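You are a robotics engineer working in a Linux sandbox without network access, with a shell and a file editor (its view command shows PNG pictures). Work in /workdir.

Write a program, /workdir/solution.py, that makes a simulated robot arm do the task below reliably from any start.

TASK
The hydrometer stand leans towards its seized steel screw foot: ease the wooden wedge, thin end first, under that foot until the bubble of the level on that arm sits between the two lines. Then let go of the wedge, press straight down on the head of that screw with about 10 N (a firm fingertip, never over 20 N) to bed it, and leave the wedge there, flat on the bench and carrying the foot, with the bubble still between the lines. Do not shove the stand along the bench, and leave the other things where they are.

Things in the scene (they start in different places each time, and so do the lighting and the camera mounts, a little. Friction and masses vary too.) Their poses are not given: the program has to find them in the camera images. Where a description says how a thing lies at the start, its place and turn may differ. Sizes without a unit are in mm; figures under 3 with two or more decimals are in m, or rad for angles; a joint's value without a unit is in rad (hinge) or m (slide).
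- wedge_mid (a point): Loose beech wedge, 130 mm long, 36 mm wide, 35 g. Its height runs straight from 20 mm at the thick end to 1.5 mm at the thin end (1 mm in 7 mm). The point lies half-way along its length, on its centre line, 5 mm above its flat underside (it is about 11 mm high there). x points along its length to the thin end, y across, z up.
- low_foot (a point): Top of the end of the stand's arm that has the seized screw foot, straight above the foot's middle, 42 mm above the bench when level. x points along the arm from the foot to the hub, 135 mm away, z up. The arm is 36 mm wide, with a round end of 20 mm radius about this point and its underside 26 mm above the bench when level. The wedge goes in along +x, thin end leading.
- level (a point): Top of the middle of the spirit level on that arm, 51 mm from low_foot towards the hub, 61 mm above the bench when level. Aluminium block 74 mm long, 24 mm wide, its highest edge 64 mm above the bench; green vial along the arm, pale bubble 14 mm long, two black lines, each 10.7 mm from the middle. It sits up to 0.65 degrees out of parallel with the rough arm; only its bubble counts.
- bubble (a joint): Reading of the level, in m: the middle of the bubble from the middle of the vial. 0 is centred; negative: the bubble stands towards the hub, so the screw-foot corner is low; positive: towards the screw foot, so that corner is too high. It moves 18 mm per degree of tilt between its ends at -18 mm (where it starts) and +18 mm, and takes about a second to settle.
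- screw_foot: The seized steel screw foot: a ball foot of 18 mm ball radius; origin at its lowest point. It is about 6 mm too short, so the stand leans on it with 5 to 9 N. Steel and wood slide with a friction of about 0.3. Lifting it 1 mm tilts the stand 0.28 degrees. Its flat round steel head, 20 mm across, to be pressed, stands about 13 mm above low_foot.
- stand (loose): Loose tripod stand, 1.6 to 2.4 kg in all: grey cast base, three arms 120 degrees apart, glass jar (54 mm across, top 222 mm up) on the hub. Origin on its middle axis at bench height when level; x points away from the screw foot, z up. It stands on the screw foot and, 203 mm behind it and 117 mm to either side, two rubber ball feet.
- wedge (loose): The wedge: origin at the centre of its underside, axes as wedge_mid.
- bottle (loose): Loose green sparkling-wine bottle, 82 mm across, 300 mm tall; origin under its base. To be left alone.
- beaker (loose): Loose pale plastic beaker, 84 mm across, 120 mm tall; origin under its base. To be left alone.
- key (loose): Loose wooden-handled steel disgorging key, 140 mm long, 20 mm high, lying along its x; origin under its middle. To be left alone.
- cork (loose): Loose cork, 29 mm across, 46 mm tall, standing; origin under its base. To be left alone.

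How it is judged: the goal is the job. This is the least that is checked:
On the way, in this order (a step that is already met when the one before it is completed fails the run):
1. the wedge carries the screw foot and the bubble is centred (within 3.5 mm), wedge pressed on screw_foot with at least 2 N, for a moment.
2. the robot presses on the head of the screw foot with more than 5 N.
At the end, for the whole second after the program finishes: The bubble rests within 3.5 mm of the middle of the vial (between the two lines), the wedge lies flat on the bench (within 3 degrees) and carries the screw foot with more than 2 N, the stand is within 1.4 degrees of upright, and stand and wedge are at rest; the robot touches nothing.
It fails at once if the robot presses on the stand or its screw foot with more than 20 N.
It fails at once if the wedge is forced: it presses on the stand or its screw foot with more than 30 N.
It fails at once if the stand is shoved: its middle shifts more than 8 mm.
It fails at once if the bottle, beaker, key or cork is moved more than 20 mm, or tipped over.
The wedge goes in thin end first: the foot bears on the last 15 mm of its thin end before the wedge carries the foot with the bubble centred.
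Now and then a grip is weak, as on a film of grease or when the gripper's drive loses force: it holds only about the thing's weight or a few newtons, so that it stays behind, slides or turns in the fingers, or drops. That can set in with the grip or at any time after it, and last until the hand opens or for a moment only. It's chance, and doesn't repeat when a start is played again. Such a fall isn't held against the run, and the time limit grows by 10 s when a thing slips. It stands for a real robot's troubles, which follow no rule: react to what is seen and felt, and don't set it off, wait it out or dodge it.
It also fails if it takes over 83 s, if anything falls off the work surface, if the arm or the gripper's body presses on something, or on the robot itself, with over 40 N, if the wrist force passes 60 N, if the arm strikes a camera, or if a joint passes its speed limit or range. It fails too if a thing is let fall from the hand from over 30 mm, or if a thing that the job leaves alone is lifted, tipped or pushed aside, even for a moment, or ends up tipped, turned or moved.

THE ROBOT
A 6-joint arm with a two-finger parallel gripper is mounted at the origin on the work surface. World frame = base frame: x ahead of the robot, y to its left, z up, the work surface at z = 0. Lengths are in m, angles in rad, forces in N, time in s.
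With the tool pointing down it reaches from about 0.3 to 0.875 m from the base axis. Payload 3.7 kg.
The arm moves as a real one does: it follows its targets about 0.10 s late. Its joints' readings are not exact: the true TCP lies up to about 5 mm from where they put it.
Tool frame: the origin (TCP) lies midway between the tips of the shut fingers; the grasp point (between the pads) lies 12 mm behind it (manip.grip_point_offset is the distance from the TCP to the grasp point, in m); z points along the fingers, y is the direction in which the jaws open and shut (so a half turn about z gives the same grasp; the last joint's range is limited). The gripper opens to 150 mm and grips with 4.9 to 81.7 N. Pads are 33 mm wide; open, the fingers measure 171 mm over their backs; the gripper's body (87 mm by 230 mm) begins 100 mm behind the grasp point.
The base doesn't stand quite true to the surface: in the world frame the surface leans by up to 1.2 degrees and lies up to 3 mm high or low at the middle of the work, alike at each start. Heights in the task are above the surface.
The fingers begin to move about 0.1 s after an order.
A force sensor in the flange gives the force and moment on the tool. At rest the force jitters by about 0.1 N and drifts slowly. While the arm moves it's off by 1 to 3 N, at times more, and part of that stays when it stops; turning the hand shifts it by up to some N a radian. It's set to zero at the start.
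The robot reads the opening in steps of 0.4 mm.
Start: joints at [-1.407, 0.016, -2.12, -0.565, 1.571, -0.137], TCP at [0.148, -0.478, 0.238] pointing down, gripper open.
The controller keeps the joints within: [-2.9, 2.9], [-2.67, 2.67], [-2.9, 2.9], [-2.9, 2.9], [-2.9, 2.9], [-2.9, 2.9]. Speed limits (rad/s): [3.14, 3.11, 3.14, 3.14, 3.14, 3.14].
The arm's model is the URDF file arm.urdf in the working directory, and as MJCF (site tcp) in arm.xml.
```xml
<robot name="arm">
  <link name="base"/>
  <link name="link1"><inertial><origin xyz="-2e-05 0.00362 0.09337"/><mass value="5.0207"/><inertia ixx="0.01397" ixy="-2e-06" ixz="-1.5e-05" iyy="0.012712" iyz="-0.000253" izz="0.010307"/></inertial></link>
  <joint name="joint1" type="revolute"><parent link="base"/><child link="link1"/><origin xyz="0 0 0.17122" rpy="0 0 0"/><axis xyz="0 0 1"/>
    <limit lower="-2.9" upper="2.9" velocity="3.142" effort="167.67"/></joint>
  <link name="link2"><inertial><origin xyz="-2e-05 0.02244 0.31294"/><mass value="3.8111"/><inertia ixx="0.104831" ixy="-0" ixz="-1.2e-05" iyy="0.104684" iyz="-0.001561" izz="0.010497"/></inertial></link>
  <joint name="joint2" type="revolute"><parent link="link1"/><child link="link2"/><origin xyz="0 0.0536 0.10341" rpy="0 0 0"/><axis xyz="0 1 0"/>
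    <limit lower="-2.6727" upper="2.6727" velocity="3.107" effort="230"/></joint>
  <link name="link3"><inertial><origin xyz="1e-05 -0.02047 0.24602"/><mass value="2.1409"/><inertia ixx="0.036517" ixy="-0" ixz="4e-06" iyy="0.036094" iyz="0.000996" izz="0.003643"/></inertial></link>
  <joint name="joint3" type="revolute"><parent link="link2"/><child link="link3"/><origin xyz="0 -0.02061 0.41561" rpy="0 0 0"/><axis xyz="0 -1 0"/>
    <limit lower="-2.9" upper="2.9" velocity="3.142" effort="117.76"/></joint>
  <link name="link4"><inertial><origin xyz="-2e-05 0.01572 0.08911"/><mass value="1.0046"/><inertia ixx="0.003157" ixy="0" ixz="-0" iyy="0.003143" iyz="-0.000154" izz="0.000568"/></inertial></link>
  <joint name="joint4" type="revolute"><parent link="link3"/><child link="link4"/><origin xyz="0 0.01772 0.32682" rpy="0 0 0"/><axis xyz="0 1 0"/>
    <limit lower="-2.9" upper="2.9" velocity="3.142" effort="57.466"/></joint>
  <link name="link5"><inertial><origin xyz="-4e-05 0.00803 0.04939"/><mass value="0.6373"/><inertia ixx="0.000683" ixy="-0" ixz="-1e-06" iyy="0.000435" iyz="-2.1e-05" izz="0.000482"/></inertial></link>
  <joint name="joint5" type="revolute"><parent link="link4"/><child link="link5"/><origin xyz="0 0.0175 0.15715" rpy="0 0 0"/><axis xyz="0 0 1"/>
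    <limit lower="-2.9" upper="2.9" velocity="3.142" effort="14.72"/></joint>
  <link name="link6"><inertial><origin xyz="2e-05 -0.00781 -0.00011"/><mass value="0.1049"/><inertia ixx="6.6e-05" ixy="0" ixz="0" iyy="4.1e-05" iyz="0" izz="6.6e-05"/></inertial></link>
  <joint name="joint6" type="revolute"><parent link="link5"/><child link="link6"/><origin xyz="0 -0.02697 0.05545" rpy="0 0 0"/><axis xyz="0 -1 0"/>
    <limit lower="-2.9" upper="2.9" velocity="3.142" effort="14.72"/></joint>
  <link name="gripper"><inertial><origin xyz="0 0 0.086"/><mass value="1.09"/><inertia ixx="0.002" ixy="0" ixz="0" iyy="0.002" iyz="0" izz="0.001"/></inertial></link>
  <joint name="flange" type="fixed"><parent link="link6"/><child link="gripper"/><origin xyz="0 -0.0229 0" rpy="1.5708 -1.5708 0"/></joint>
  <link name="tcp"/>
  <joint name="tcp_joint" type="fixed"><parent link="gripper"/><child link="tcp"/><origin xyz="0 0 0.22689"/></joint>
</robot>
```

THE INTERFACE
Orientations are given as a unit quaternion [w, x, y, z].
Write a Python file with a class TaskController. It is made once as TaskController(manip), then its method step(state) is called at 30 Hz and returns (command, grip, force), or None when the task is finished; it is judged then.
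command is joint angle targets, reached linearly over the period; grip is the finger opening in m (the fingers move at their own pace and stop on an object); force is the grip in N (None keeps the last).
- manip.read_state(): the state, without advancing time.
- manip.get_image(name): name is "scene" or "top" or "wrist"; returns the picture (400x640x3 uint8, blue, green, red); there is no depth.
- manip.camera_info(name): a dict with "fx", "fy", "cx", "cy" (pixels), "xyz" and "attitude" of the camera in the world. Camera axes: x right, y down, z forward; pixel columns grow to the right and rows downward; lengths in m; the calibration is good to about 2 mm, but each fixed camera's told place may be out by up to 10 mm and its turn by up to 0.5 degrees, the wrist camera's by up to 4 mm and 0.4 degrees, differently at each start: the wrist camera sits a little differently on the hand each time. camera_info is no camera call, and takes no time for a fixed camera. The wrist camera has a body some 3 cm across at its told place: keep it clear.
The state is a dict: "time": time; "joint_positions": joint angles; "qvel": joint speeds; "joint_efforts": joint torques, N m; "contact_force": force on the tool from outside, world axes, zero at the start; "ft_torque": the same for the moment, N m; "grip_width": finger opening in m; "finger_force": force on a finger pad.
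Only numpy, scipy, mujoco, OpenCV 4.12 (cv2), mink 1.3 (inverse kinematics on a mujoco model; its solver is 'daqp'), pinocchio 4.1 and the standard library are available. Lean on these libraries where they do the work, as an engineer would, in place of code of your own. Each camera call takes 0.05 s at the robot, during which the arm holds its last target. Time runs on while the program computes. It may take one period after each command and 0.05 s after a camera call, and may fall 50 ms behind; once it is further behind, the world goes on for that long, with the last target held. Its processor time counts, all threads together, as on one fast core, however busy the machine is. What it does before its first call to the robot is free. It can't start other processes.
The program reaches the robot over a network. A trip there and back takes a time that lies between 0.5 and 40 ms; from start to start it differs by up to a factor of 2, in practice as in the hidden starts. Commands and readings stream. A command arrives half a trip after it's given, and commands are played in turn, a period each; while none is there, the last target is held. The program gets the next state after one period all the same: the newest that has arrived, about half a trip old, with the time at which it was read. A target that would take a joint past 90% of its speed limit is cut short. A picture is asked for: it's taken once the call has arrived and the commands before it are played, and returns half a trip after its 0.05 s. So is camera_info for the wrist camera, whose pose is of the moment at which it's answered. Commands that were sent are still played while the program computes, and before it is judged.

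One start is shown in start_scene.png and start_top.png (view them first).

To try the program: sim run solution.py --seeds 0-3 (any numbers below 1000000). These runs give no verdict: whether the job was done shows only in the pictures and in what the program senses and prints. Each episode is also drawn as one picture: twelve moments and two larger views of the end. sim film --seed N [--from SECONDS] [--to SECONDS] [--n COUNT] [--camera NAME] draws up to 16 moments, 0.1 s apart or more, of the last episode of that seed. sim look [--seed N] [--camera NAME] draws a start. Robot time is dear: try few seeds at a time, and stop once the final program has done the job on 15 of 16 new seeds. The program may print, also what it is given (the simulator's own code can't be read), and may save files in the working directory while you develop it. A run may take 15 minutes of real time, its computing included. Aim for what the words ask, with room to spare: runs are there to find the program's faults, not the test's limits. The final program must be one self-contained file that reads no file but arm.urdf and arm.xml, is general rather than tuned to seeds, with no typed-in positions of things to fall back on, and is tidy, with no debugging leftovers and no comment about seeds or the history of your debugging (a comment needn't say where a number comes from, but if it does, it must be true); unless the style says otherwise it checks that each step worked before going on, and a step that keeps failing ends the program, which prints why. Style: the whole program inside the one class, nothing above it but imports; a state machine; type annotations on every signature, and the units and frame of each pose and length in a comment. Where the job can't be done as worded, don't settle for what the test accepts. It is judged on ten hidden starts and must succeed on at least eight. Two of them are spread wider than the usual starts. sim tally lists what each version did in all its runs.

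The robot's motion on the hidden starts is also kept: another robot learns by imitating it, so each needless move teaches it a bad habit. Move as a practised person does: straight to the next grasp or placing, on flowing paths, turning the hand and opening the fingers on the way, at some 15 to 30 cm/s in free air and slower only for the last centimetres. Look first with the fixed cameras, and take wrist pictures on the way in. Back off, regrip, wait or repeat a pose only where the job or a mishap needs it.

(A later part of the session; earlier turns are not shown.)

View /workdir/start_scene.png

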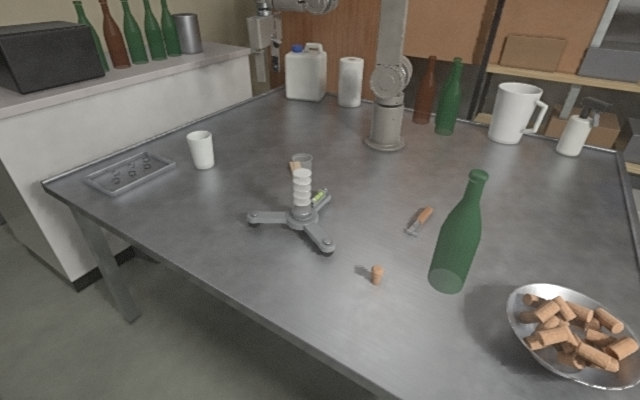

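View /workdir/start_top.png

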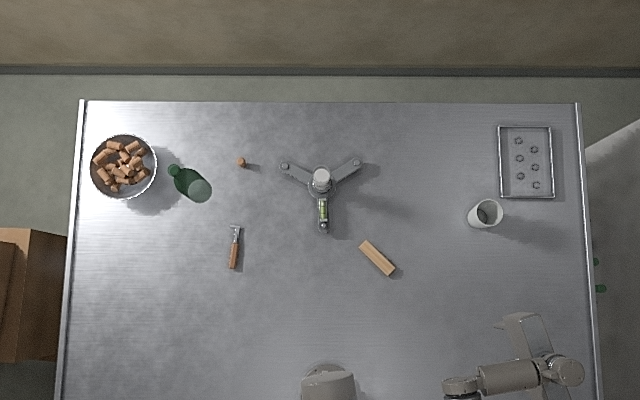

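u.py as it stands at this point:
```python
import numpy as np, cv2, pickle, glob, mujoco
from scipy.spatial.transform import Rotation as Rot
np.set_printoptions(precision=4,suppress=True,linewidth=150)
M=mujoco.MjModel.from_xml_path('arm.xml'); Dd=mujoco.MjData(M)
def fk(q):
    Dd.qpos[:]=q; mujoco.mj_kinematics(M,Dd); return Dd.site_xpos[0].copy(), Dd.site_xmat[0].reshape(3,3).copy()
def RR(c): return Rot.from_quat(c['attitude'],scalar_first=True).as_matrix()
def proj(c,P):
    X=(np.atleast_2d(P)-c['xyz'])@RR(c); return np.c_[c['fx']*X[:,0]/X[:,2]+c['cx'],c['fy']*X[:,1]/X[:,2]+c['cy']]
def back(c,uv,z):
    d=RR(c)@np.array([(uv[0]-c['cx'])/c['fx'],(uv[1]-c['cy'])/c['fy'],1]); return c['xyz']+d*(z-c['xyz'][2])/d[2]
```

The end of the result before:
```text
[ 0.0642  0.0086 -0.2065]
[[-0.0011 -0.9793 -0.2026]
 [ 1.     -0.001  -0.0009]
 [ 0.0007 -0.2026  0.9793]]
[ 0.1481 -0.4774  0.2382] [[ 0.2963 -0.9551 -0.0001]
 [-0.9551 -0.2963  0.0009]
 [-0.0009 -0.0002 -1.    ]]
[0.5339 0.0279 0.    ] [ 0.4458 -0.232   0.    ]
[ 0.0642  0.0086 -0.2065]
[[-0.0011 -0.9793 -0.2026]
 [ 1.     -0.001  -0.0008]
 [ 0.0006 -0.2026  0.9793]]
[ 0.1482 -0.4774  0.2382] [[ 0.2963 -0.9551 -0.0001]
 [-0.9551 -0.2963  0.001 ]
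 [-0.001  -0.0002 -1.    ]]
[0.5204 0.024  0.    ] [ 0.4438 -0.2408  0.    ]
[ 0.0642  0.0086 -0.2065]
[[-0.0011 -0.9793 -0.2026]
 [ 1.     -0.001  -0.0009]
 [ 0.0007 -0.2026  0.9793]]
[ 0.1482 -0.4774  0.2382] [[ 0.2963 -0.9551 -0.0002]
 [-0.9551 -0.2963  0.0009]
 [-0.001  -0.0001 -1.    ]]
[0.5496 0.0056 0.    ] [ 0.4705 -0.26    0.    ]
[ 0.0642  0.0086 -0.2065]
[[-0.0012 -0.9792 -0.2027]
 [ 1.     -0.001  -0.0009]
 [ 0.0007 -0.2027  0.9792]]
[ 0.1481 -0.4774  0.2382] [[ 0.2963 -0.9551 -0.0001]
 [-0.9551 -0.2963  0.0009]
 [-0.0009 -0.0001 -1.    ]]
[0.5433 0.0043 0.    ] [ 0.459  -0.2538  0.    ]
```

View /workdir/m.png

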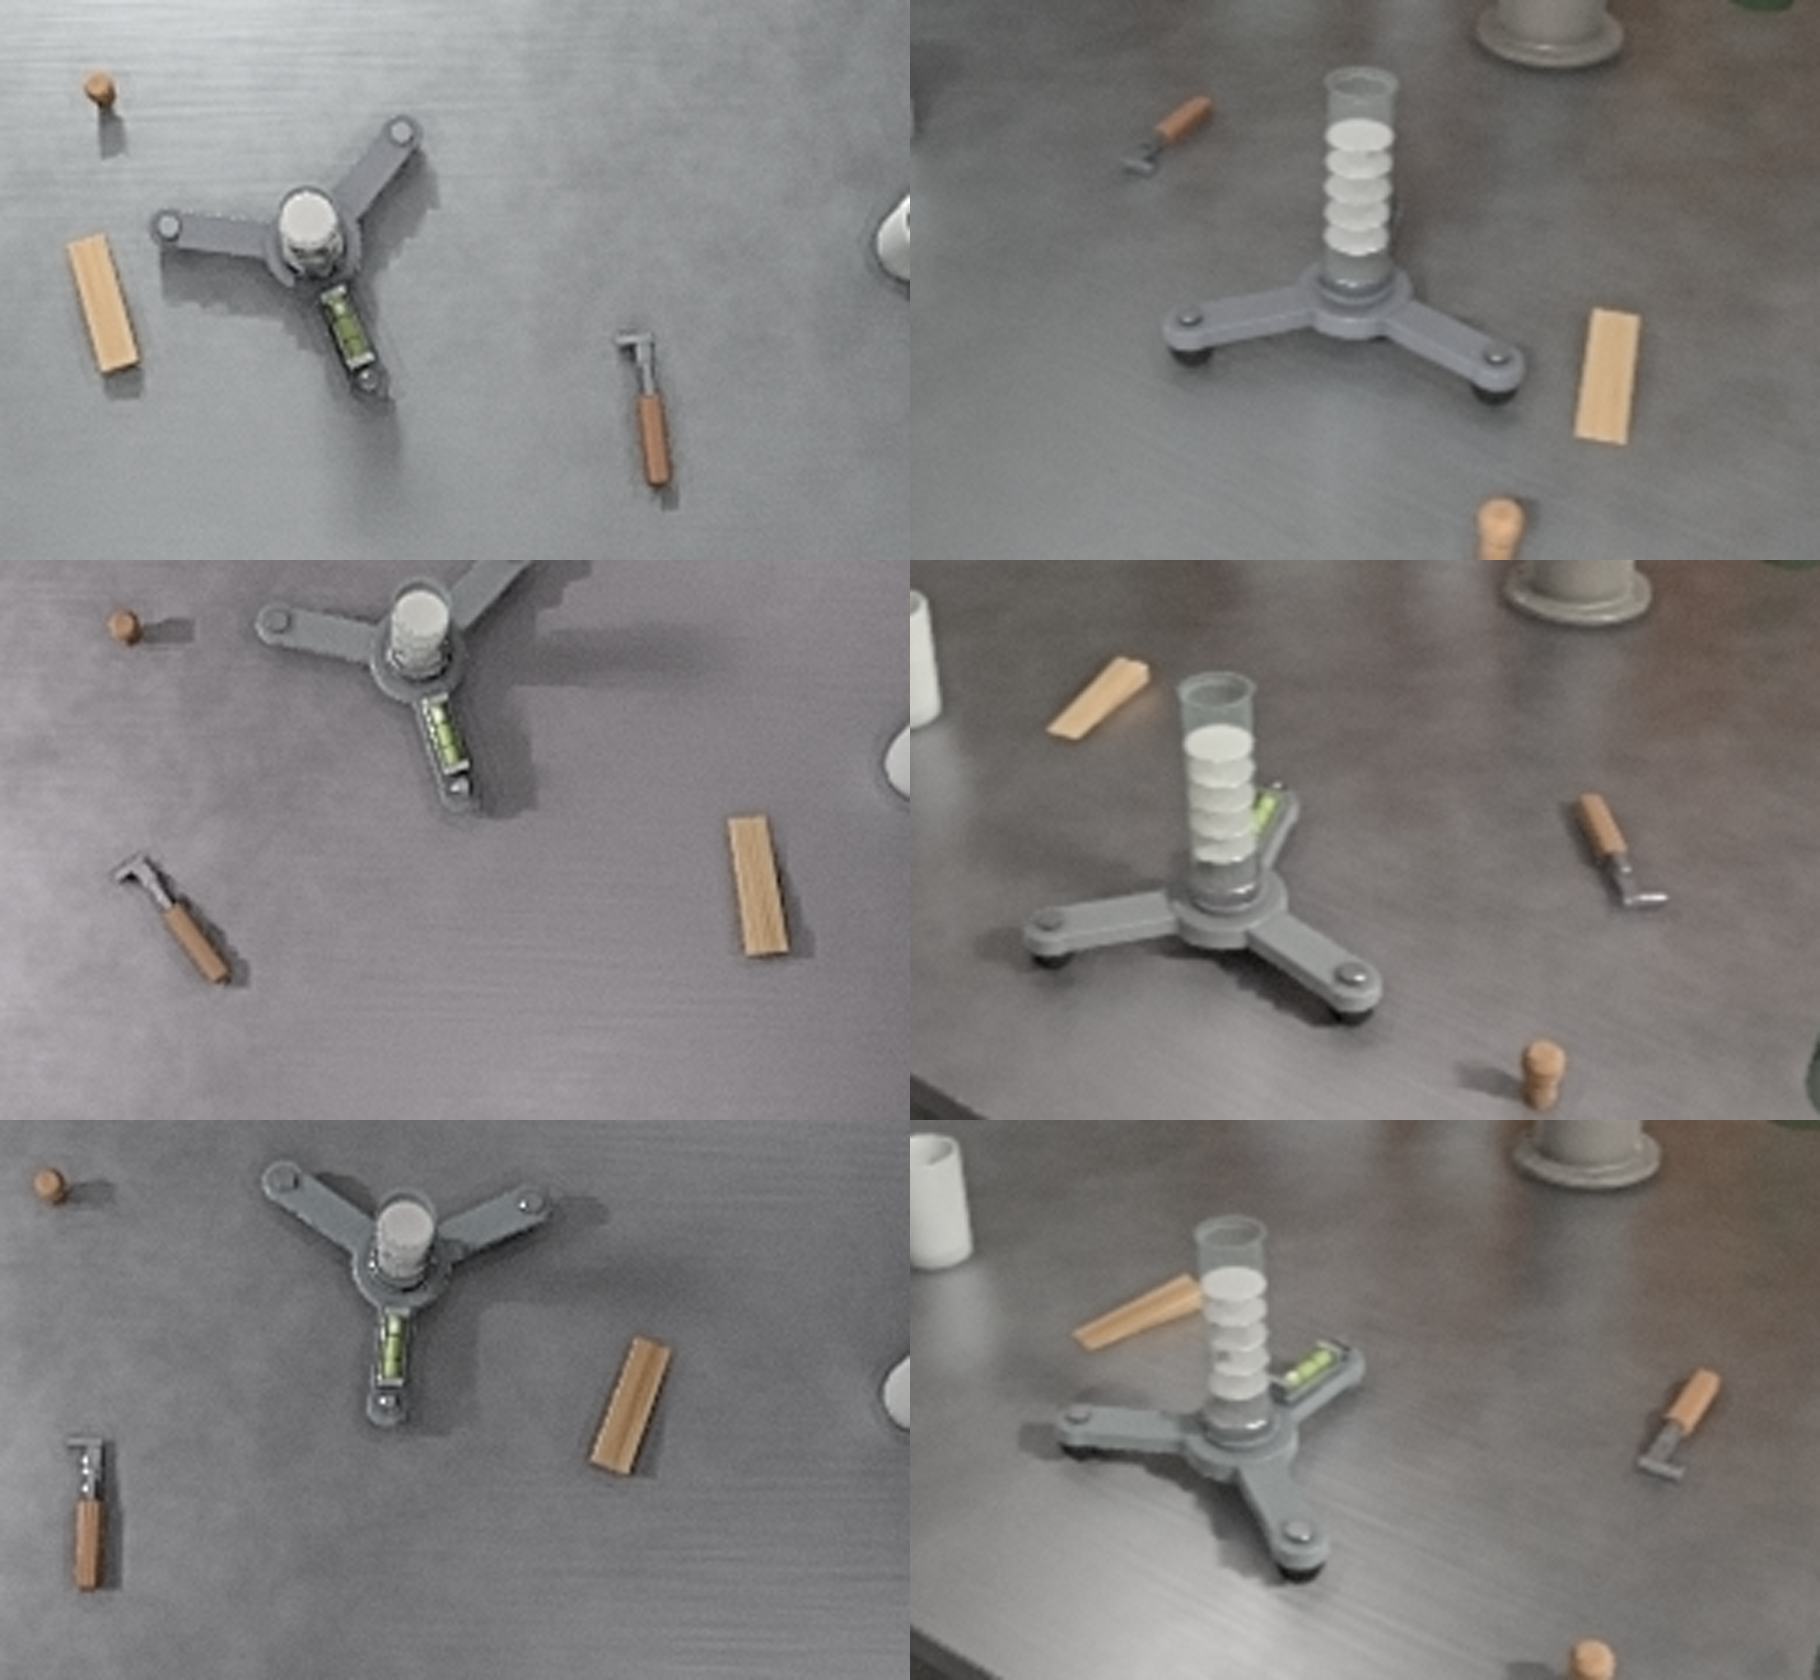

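```bash
cd /workdir; mkdir -p L; time (for s in $(seq 0 59); do f=$(sim look --seed $s --camera top | awk '{print $2}'); mv $f L/top_$s.png; done); python3 -c "
import cv2,numpy as np
I=[cv2.imread(f'L/top_{i}.png')[110:330,130:550] for i in range(8,48)]
cv2.imwrite('m.png',np.vstack([np.hstack(I[k*5:k*5+5]) for k in range(8)]))"; sim tally
```

View /workdir/m.png

```text
version 1, probe0.py: 4 runs, on seeds 0-3; peak wrist force 0 N, highest fall 0 mm, largest shift of a thing to be left alone 0 mm
The program as it stands hasn't run.

real	1m0.670s
user	0m1.439s
sys	0m0.334s
```

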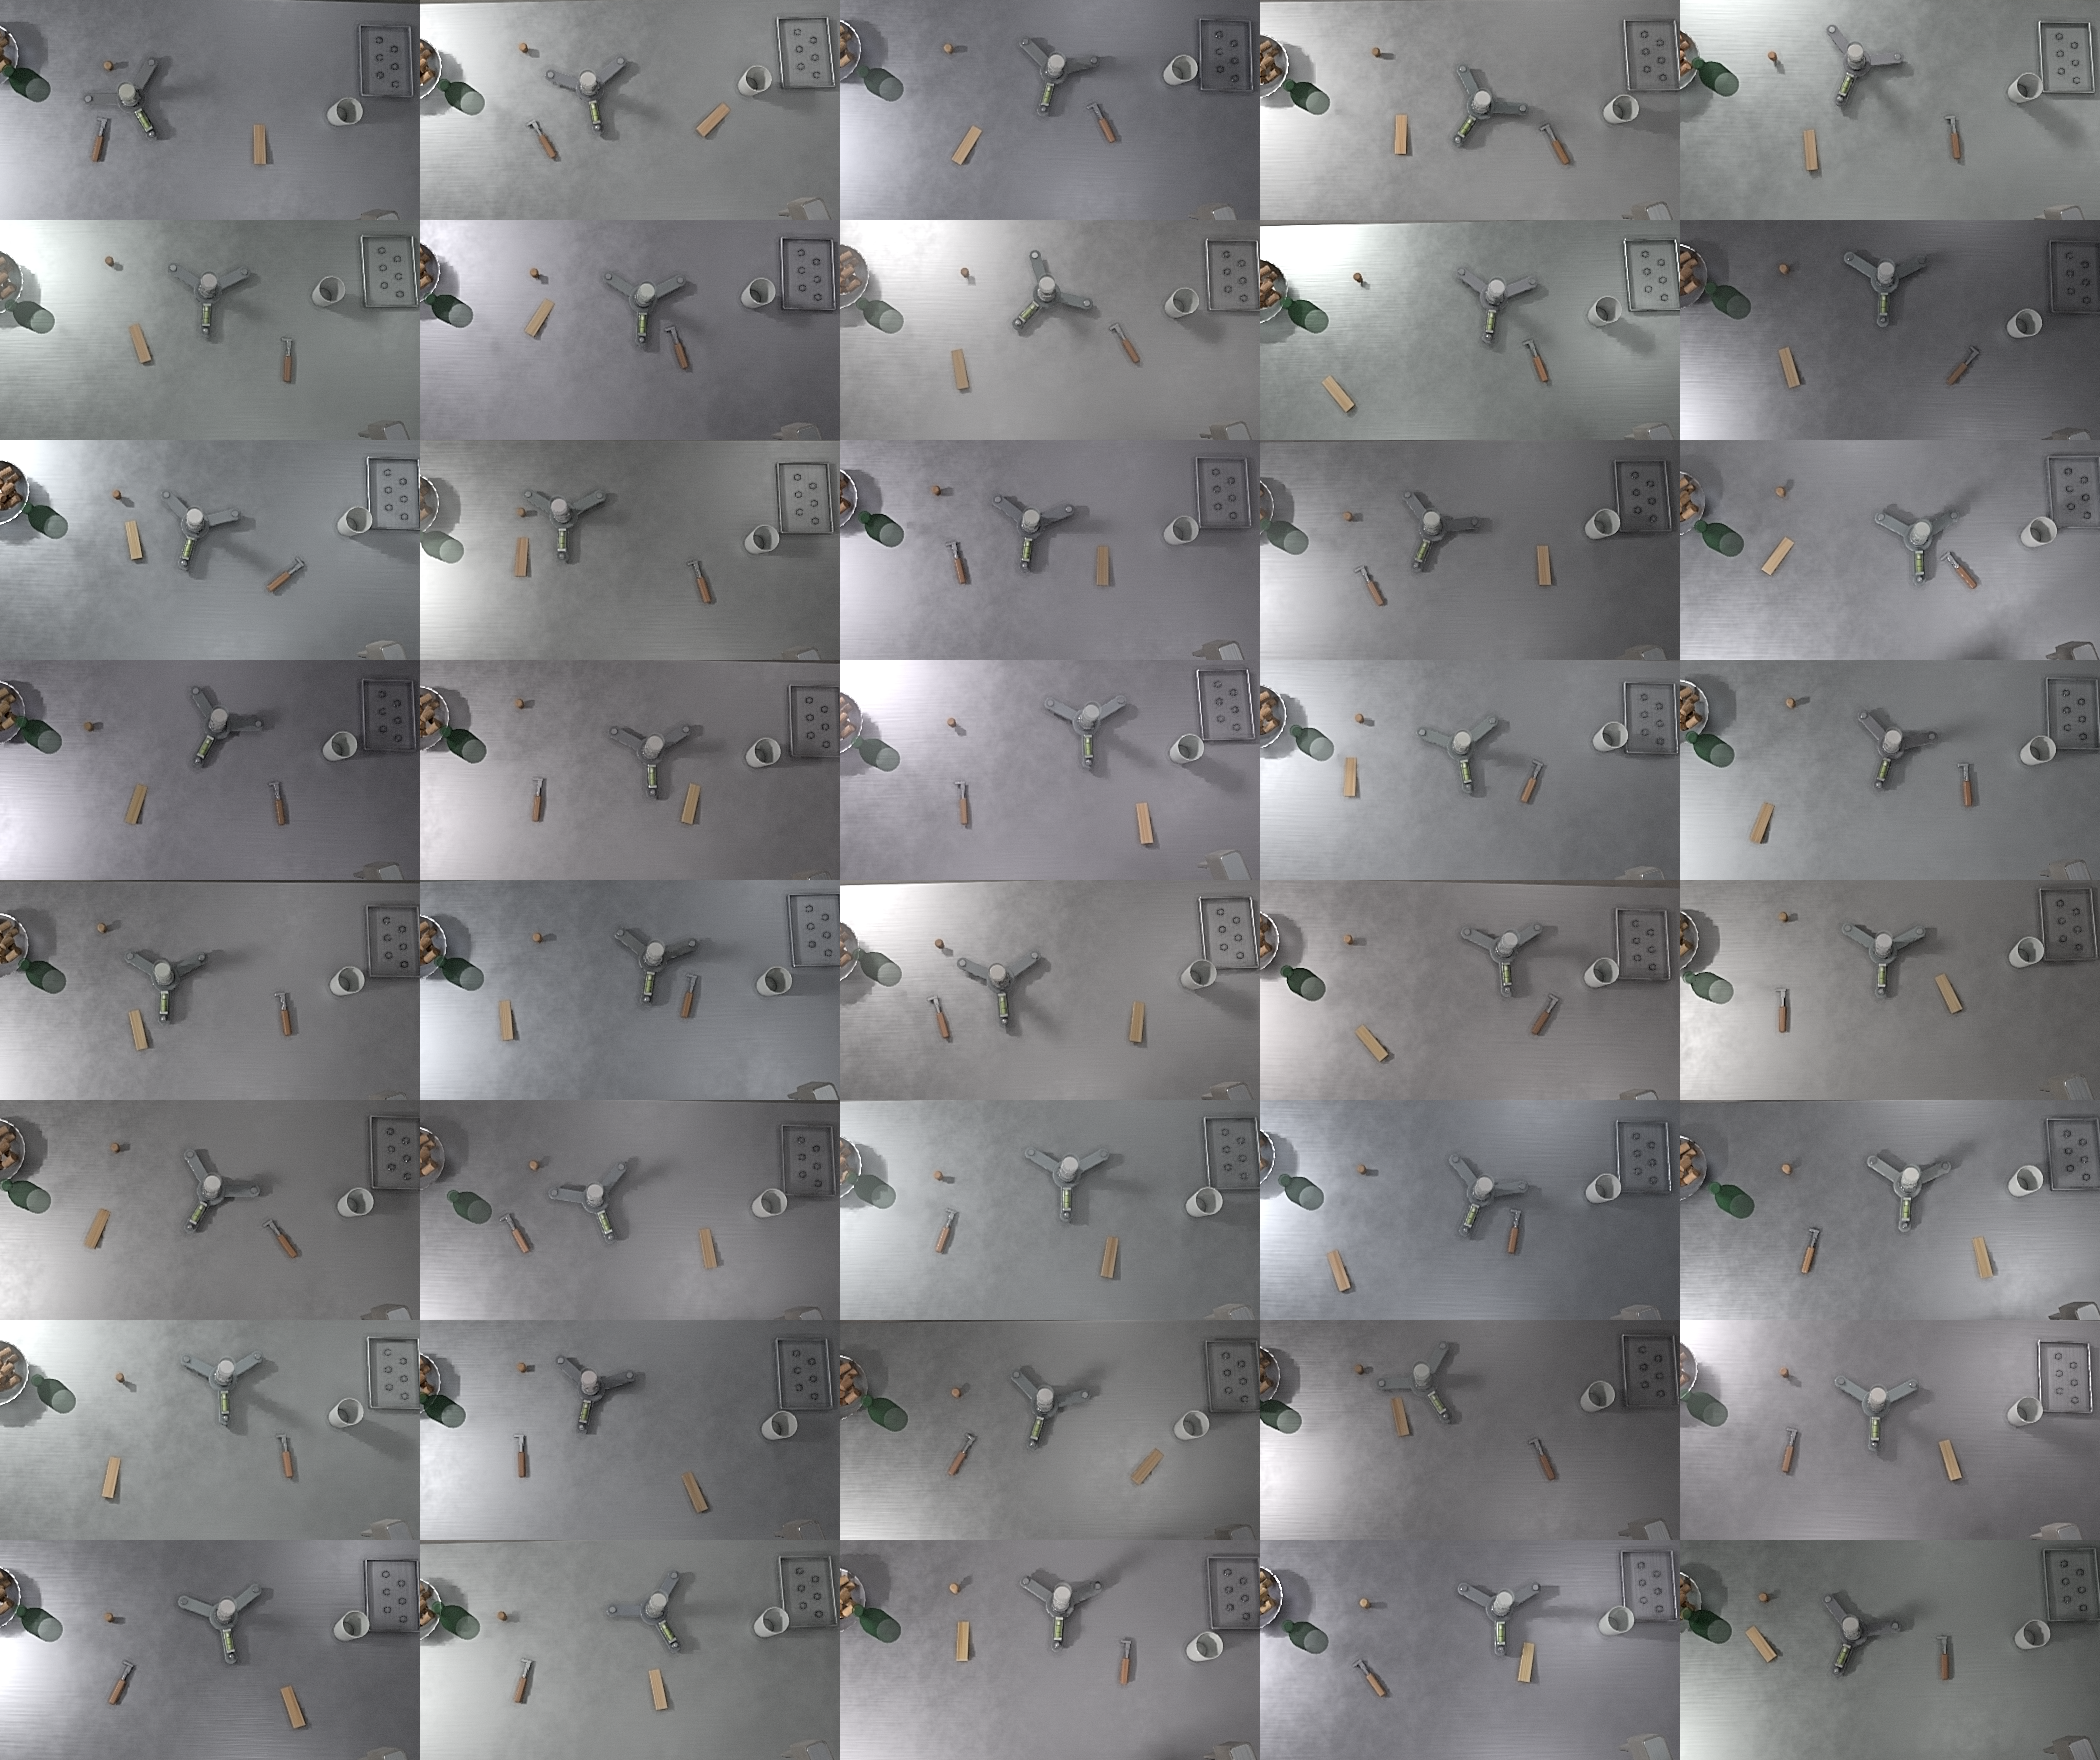

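```bash
cd /workdir; cat > t1.py <<'E'
from u import *
D=pickle.load(open(sorted(glob.glob('d/p0*'))[0],'rb')); c=D['top'][1]
T=[]
for s in range(60):
    im=cv2.imread(f'L/top_{s}.png'); f=im.astype(np.float32)+1
    b,g,r=cv2.split(f)
    wood=((r-b)/(r+b)>0.13)&(r>g*1.05)
    n,l,st,ce=cv2.connectedComponentsWithStats(wood.astype(np.uint8))
    o=[]
    for i in range(1,n):
        if st[i,4]>100 and 150<ce[i,0]<500 and ce[i,1]>150:
            rc=cv2.minAreaRect(np.argwhere(l==i).astype(np.float32)); m=f[l==i].mean(0)
            o.append((np.round(sorted(rc[1])).tolist(),np.round(m/m[2],2).tolist()[:2]))
    gr=((g-b)/(g+b)>0.13)&(g>r*1.03)&(r>b*1.12)
    gr=cv2.morphologyEx(gr.astype(np.uint8),cv2.MORPH_CLOSE,np.ones((3,3)))
    n,l,st,ce=cv2.connectedComponentsWithStats(gr)
    k=[i for i in range(1,n) if st[i,4]>10 and ce[i,1]>120]
    if s<14: print(s,[(a,np.round(b_,2).tolist()) for a,b_ in o],[(int(st[i,4]),np.round(f[l==i].mean(0)).tolist()) for i in k])
    i=max(k,key=lambda i:st[i,4]); x,y=ce[i].astype(int)
    T.append(cv2.resize(im[y-20:y+22,x-12:x+12],None,fx=7,fy=7,interpolation=cv2.INTER_NEAREST))
cv2.imwrite('m.png',np.vstack([np.hstack(T[k*12:k*12+12]) for k in range(4)]))
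E
python3 t1.py
```

View /workdir/m.png

```text
0 [([12.0, 38.0], [0.67, 0.82]), ([8.0, 27.0], [0.63, 0.77])] [(44, [80.0, 112.0, 104.0])]
1 [([12.0, 38.0], [0.7, 0.87]), ([8.0, 25.0], [0.66, 0.79])] [(46, [87.0, 121.0, 112.0])]
2 [([13.0, 39.0], [0.65, 0.83]), ([8.0, 26.0], [0.67, 0.8])] [(46, [83.0, 114.0, 105.0])]
3 [([13.0, 39.0], [0.69, 0.86]), ([7.0, 27.0], [0.7, 0.82])] [(53, [98.0, 133.0, 123.0])]
4 [([11.0, 37.0], [0.69, 0.84]), ([8.0, 25.0], [0.67, 0.8])] [(35, [88.0, 124.0, 116.0])]
5 [([8.0, 24.0], [0.67, 0.8]), ([12.0, 39.0], [0.7, 0.87])] [(50, [95.0, 130.0, 119.0])]
6 [([7.0, 25.0], [0.7, 0.81]), ([8.0, 38.0], [0.72, 0.86])] [(34, [91.0, 123.0, 114.0])]
7 [([13.0, 40.0], [0.67, 0.83]), ([7.0, 25.0], [0.67, 0.79])] [(41, [81.0, 114.0, 105.0])]
8 [([9.0, 38.0], [0.69, 0.85]), ([7.0, 26.0], [0.68, 0.81])] [(14, [48.0, 68.0, 61.0]), (56, [78.0, 108.0, 99.0])]
9 [([11.0, 38.0], [0.69, 0.84]), ([8.0, 25.0], [0.67, 0.81])] [(66, [96.0, 133.0, 125.0])]
10 [([7.0, 25.0], [0.69, 0.8]), ([11.0, 37.0], [0.71, 0.86])] [(29, [87.0, 119.0, 111.0])]
11 [([12.0, 39.0], [0.67, 0.84]), ([8.0, 26.0], [0.63, 0.79])] [(61, [86.0, 120.0, 111.0])]
12 [([11.0, 40.0], [0.71, 0.86]), ([8.0, 25.0], [0.66, 0.8])] [(40, [76.0, 109.0, 100.0])]
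13 [([10.0, 38.0], [0.71, 0.87]), ([6.0, 25.0], [0.7, 0.83])] [(31, [79.0, 105.0, 97.0])]
Traceback (most recent call last):
  File "/workdir/t1.py", line 19, in <module>
    i=max(k,key=lambda i:st[i,4]); x,y=ce[i].astype(int)
ValueError: max() iterable argument is empty
```

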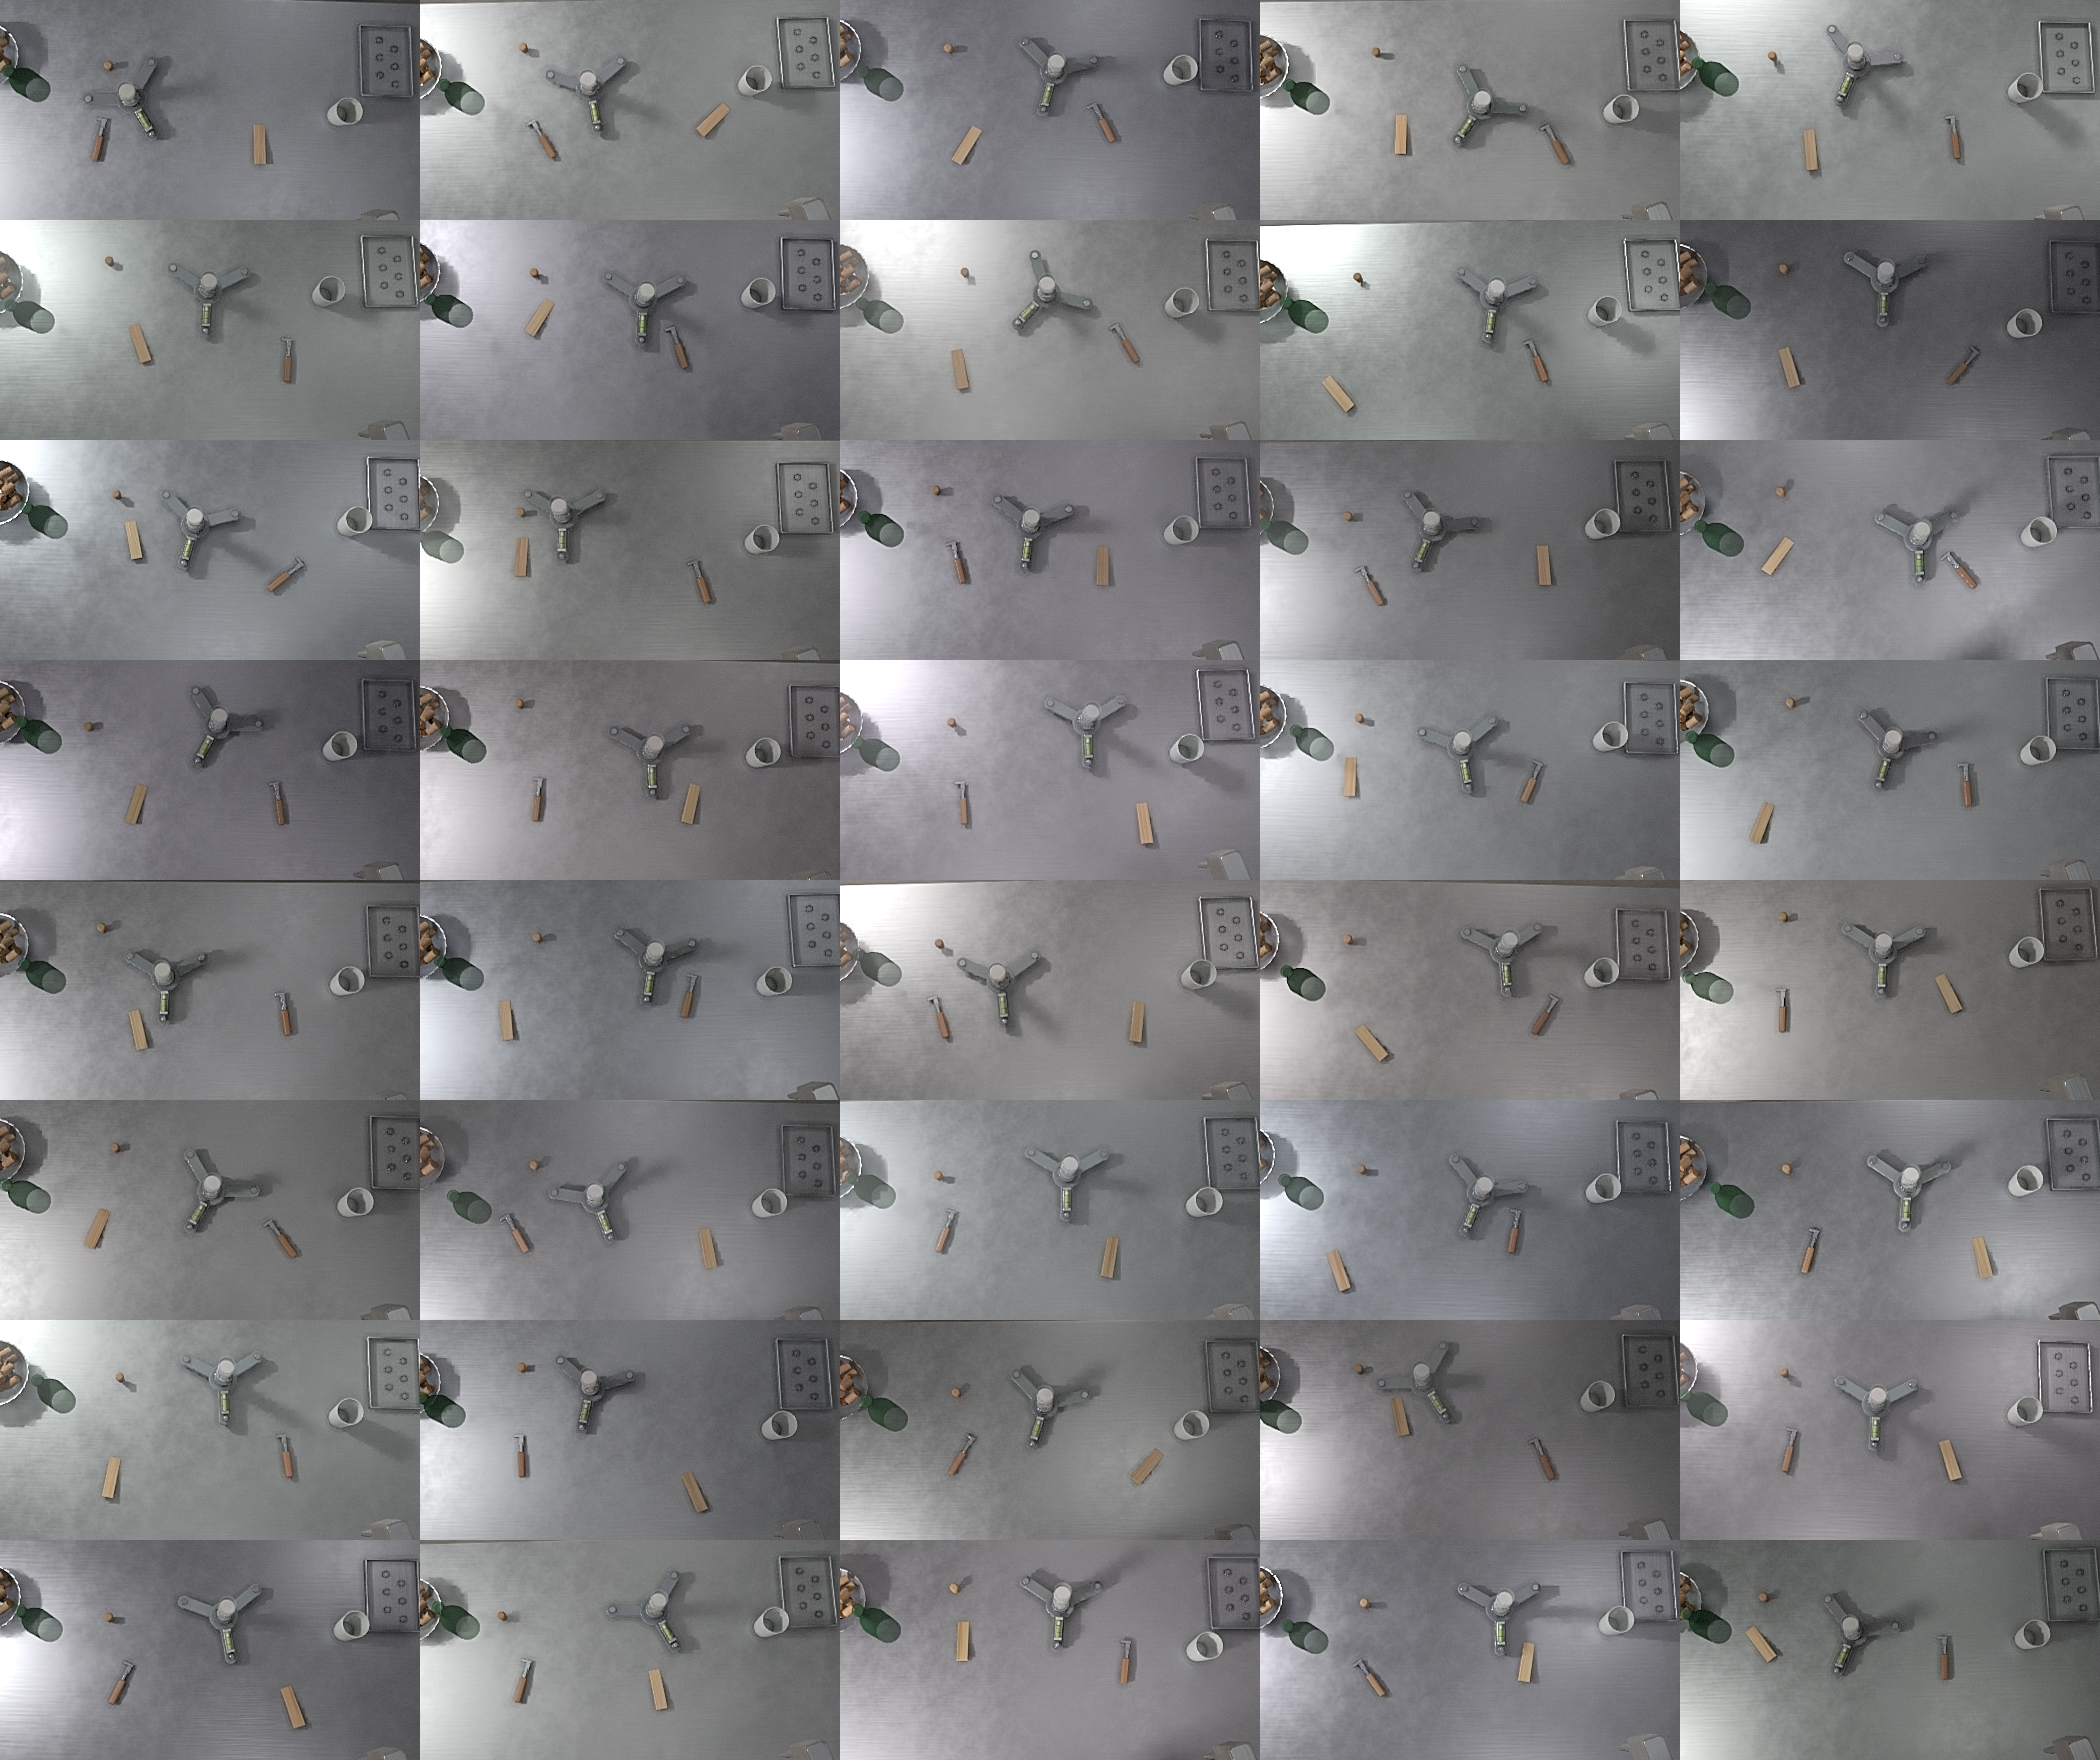

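```bash
cd /workdir; cat > t1.py <<'E'
from u import *
T=[]
for s in range(60):
    im=cv2.imread(f'L/top_{s}.png'); f=im.astype(np.float32)+8
    lg=np.log(cv2.GaussianBlur(f,(0,0),0.8)); b,g,r=cv2.split(lg)
    gb=g-b; rg=r-g
    gb-=np.median(gb[130:300,150:500]); rg-=np.median(rg[130:300,150:500])
    sc=np.minimum(gb-2*np.maximum(rg,0)*2, 2*(gb+rg))
    sc=cv2.GaussianBlur(sc,(0,0),1.5); sc[:125]=0; sc[:,:120]=0; sc[:,560:]=0
    y,x=np.unravel_index(sc.argmax(),sc.shape); m=sc.max(); s2=sc.copy(); s2[y-15:y+15,x-15:x+15]=0
    print(s,x,y,round(float(m),2),round(float(s2.max()),2),round(float(gb[y,x]),2),round(float(rg[y,x]),2),end=' | ')
    T.append(cv2.resize(im[y-20:y+22,x-12:x+12],None,fx=7,fy=7,interpolation=cv2.INTER_NEAREST))
cv2.imwrite('m.png',np.vstack([np.hstack(T[k*12:k*12+12]) for k in range(4)]))
E
python3 t1.py
```

View /workdir/m.png

```text
0 335 212 0.31 0.05 0.37 -0.08 | 1 310 236 0.29 0.04 0.36 -0.06 | 2 322 207 0.3 0.06 0.33 -0.08 | 3 338 191 0.31 0.08 0.34 -0.11 | 4 339 198 0.33 0.09 0.43 -0.1 | 5 329 207 0.33 0.11 0.37 -0.11 | 6 298 220 0.29 0.08 0.32 -0.1 | 7 301 229 0.29 0.03 0.34 -0.08 | 8 275 232 0.33 0.2 0.37 -0.08 | 9 305 224 0.31 0.04 0.34 -0.06 | 10 337 206 0.3 0.07 0.34 -0.07 | 11 335 239 0.31 0.04 0.38 -0.09 | 12 295 197 0.28 0.07 0.33 -0.06 | 13 336 207 0.22 0.01 0.25 -0.04 | 14 352 216 0.32 0.07 0.34 -0.09 | 15 317 203 0.21 0.03 0.24 -0.06 | 16 360 214 0.26 0.03 0.31 -0.05 | 17 334 196 0.3 0.04 0.35 -0.08 | 18 318 220 0.3 0.05 0.38 -0.07 | 19 272 212 0.21 0.01 0.27 -0.06 | 20 317 222 0.32 0.06 0.37 -0.09 | 21 291 223 0.27 0.04 0.31 -0.07 | 22 369 235 0.31 0.05 0.35 -0.08 | 23 334 199 0.33 0.19 0.39 -0.09 | 24 362 229 0.26 0.06 0.29 -0.08 | 25 378 198 0.28 0.07 0.31 -0.09 | 26 336 223 0.28 0.04 0.32 -0.06 | 27 333 222 0.31 0.04 0.37 -0.06 | 28 294 236 0.3 0.06 0.34 -0.09 | 29 359 216 0.32 0.07 0.37 -0.06 | 30 293 238 0.26 0.03 0.31 -0.08 | 31 377 206 0.27 0.04 0.32 -0.09 | 32 332 207 0.28 0.02 0.33 -0.08 | 33 327 225 0.28 0.02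 0.34 -0.08 | 34 316 234 0.25 0.03 0.31 -0.08 | 35 357 211 0.25 0.07 0.29 -0.06 | 36 341 227 0.27 0.03 0.31 -0.05 | 37 356 222 0.32 0.05 0.39 -0.08 | 38 355 195 0.26 0.01 0.29 -0.06 | 39 295 203 0.29 0.29 0.34 -0.06 | 40 326 220 0.26 0.04 0.3 -0.07 | 41 308 194 0.21 0.05 0.24 -0.06 | 42 325 221 0.28 0.04 0.32 -0.08 | 43 359 213 0.3 0.07 0.35 -0.08 | 44 378 202 0.29 0.08 0.31 -0.07 | 45 348 201 0.31 0.23 0.36 -0.09 | 46 371 205 0.32 0.09 0.37 -0.1 | 47 292 228 0.29 0.28 0.33 -0.05 | 48 319 194 0.3 0.03 0.37 -0.1 | 49 317 202 0.25 0.01 0.31 -0.08 | 50 306 219 0.27 0.01 0.32 -0.08 | 51 340 201 0.31 0.14 0.35 -0.05 | 52 323 200 0.33 0.07 0.39 -0.08 | 53 321 193 0.3 0.16 0.33 -0.09 | 54 332 230 0.23 0.02 0.28 -0.06 | 55 307 216 0.25 0.01 0.29 -0.07 | 56 331 216 0.29 0.02 0.34 -0.07 | 57 300 220 0.33 0.07 0.39 -0.09 | 58 307 243 0.23 0.04 0.27 -0.06 | 59 310 222 0.31 0.06 0.37 -0.09 |
```

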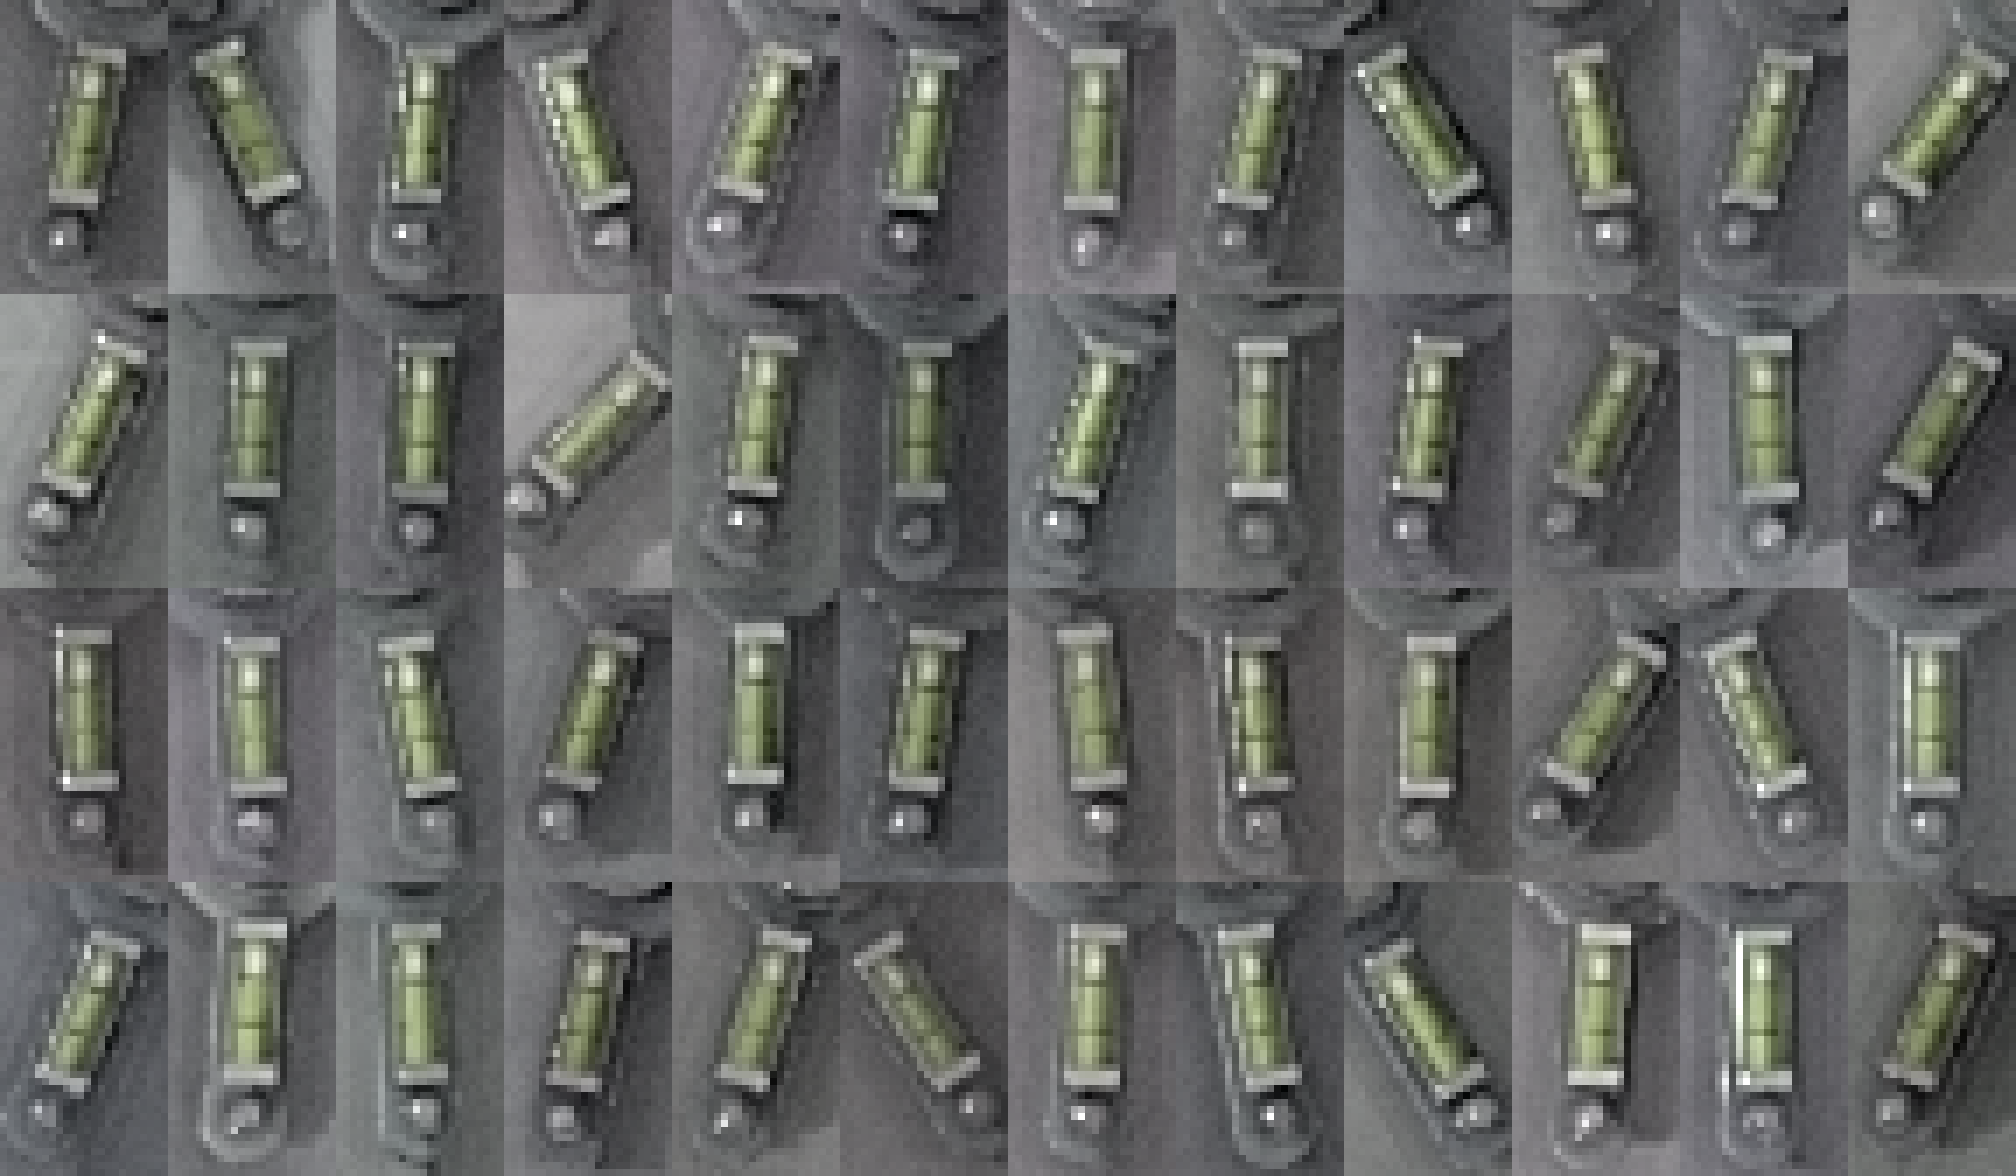

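```bash
cd /workdir; cat > probe1.py <<'E'
import numpy as np, cv2, pickle, os, mujoco, mink
from scipy.spatial.transform import Rotation as Rot
def RR(c): return Rot.from_quat(c['attitude'],scalar_first=True).as_matrix()
def back(c,uv,z):
    d=np.c_[(uv[:,0]-c['cx'])/c['fx'],(uv[:,1]-c['cy'])/c['fy'],np.ones(len(uv))]@RR(c).T; return c['xyz']+d*((z-c['xyz'][2])/d[:,2])[:,None]
def Ry(y): return np.array([[np.cos(y),np.sin(y),0],[np.sin(y),-np.cos(y),0],[0,0,-1]])
class TaskController:
    def __init__(s, m):
        s.m=m; s.M=mujoco.MjModel.from_xml_path('arm.xml'); s.cf=mink.Configuration(s.M); s.D=mujoco.MjData(s.M)
        s.task=mink.FrameTask('tcp','site',1,1); s.g=s.run(); s.grip=.15; s.log=[]; s.pics=[]
    def fk(s,q):
        s.D.qpos[:]=q; mujoco.mj_kinematics(s.M,s.D); return s.D.site_xpos[0].copy()
    def step(s, st):
        s.st=st
        try: next(s.g)
        except StopIteration:
            pickle.dump((s.log,s.pics),open(f'd/p1_{s.id}.pk','wb')); return None
        s.task.set_target(mink.SE3.from_rotation_and_translation(mink.SO3.from_matrix(Ry(s.P[3])),s.P[:3]))
        for _ in range(3): s.cf.integrate_inplace(mink.solve_ik(s.cf,[s.task],1,'daqp',damping=1e-8),1)
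        s.log.append(np.r_[st['time'],s.P,s.fk(st['joint_positions']),st['contact_force'],st['ft_torque'],st['grip_width'],st['finger_force']])
        return s.cf.q.copy(),s.grip,20
    def go(s,G,v=.25):
        A=s.P.copy(); G=np.array(G); n=int(30*max(.5,1.5*np.linalg.norm(G[:3]-A[:3])/v,abs(G[3]-A[3])))
        for i in range(1,n+1):
            u=i/n; s.P=A+(G-A)*u*u*(3-2*u); yield
        for i in range(10): yield
    def pic(s,*ns):
        for n in ns: s.pics.append((n,s.m.get_image(n),s.m.camera_info(n),s.m.read_state()))
    def touch(s,v):
        f0=s.st['contact_force'][2]
        while s.st['contact_force'][2]-f0<3 and s.P[2]>-.015: s.P[2]-=v/30; yield
        for i in range(15): yield
        print('touch',s.P,s.fk(s.st['joint_positions']),s.st['contact_force'],f0)
    def run(s):
        s.cf.update(s.st['joint_positions']); s.P=np.r_[s.fk(s.cf.q),np.arctan2(-.9551,.2963)]
        s.pic('top'); _,im,c,_=s.pics[0]; s.id=int(c['xyz'][0]*1e6)
        b,g,r=cv2.split(np.log(cv2.GaussianBlur(im.astype(np.float32)+8,(0,0),.8)))
        gb=g-b; rg=r-g; gb-=np.median(gb[130:300,150:500]); rg-=np.median(rg[130:300,150:500])
        def blob(m,z):
            m[:150]=0;m[300:]=0;m[:,:220]=0;m[:,470:]=0
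            n,l,st,ce=cv2.connectedComponentsWithStats(m.astype(np.uint8)); i=1+st[1:,4].argmax()
            P=back(c,np.argwhere(l==i)[:,::-1],z)[:,:2]; d=np.linalg.svd(P-P.mean(0))[2][0]; d*=np.sign(d[0]); return P.mean(0),d,np.arctan2(d[1],d[0])
        w,wd,wy=blob((gb+rg>.2)&(rg>.05),.01); v,vd,vy=blob((gb>.17)&(rg<0),.055)
        print(w,wy,v,vy)
        yield from s.go([*(w-.045*wd),.24,wy]); s.grip=.07; s.pic('wrist')
        yield from s.go([*(w-.045*wd),.12,wy]); s.pic('wrist')
        yield from s.go([*(w-.045*wd),.06,wy]); s.pic('wrist')
        s.grip=.036
        f=v-.051*vd
        yield from s.go([*(f-.15*vd),.06,vy]); s.pic('wrist')
        yield from s.go([*(f-.13*vd),.012,vy]); s.pic('wrist','top')
        yield from s.touch(.006)
        yield from s.go([*(f-.08*vd),.012,vy]); s.pic('wrist','top','scene')
        yield from s.touch(.003)
        s.grip=0
        yield from s.go([*(f-.06*vd),.09,vy]); s.pic('wrist')
        yield from s.go([*(f-.01*vd),.08,vy]); s.pic('wrist','scene')
E
sim run probe1.py --seeds 0-1; ls d pics
```

```text
seed 0: ran (21.36 s)
  peaks (forces smoothed over 0.04 s; joint_speed as a share of its limit): {'wrist_N': 43.18, 'joint_speed': 0.38}
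  printed:
    [ 0.50011252 -0.33116265] -0.6557236070919601 [ 0.57859839 -0.04274255] -0.24744521833803781
    touch [ 0.40311141  0.00158938 -0.0046     -0.24744522] [ 0.40313815  0.00158997 -0.00392439] [-11.88685859  -0.66840948  16.25037134] -0.6467826029830632
    touch [ 0.45158848 -0.01065701 -0.0041     -0.24744522] [ 0.4516487  -0.01073046 -0.00369071] [-10.09733854  -1.53731391   8.41211708] -0.6779956137089627
seed 1: ran (24.34 s)
  peaks (forces smoothed over 0.04 s; joint_speed as a share of its limit): {'wrist_N': 15.2, 'joint_speed': 0.58}
  printed:
    [0.53108744 0.29355653] 0.2770681143738809 [0.49529319 0.06345732] 0.43562313951662396
    touch [ 0.33119727 -0.01292023 -0.0044      0.43562314] [ 0.34383127 -0.01345786 -0.00381965] [-4.14124662  7.30320996 14.2850258 ] -0.4132866811164351
    touch [ 0.37652763  0.00817854 -0.0043      0.43562314] [ 0.37656804  0.00815092 -0.00392065] [-2.74180542  5.6305629   8.66494097] -0.013452968505432567
seed 0 drawn, picture: /workdir/pics/film_6_0.png
seed 1 drawn, picture: /workdir/pics/film_6_1.png
2 run
d:
p0_0_269101.pk
p0_1_296488.pk
p0_2_283925.pk
p0_3_291756.pk
p1_269101.pk
p1_291756.pk

pics:
film_6_0.png
film_6_1.png
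look_1.png
look_2.png
look_3.png
look_4.png
look_5.png
look_6.png
look_7.png
look_8.png
look_9.png
```

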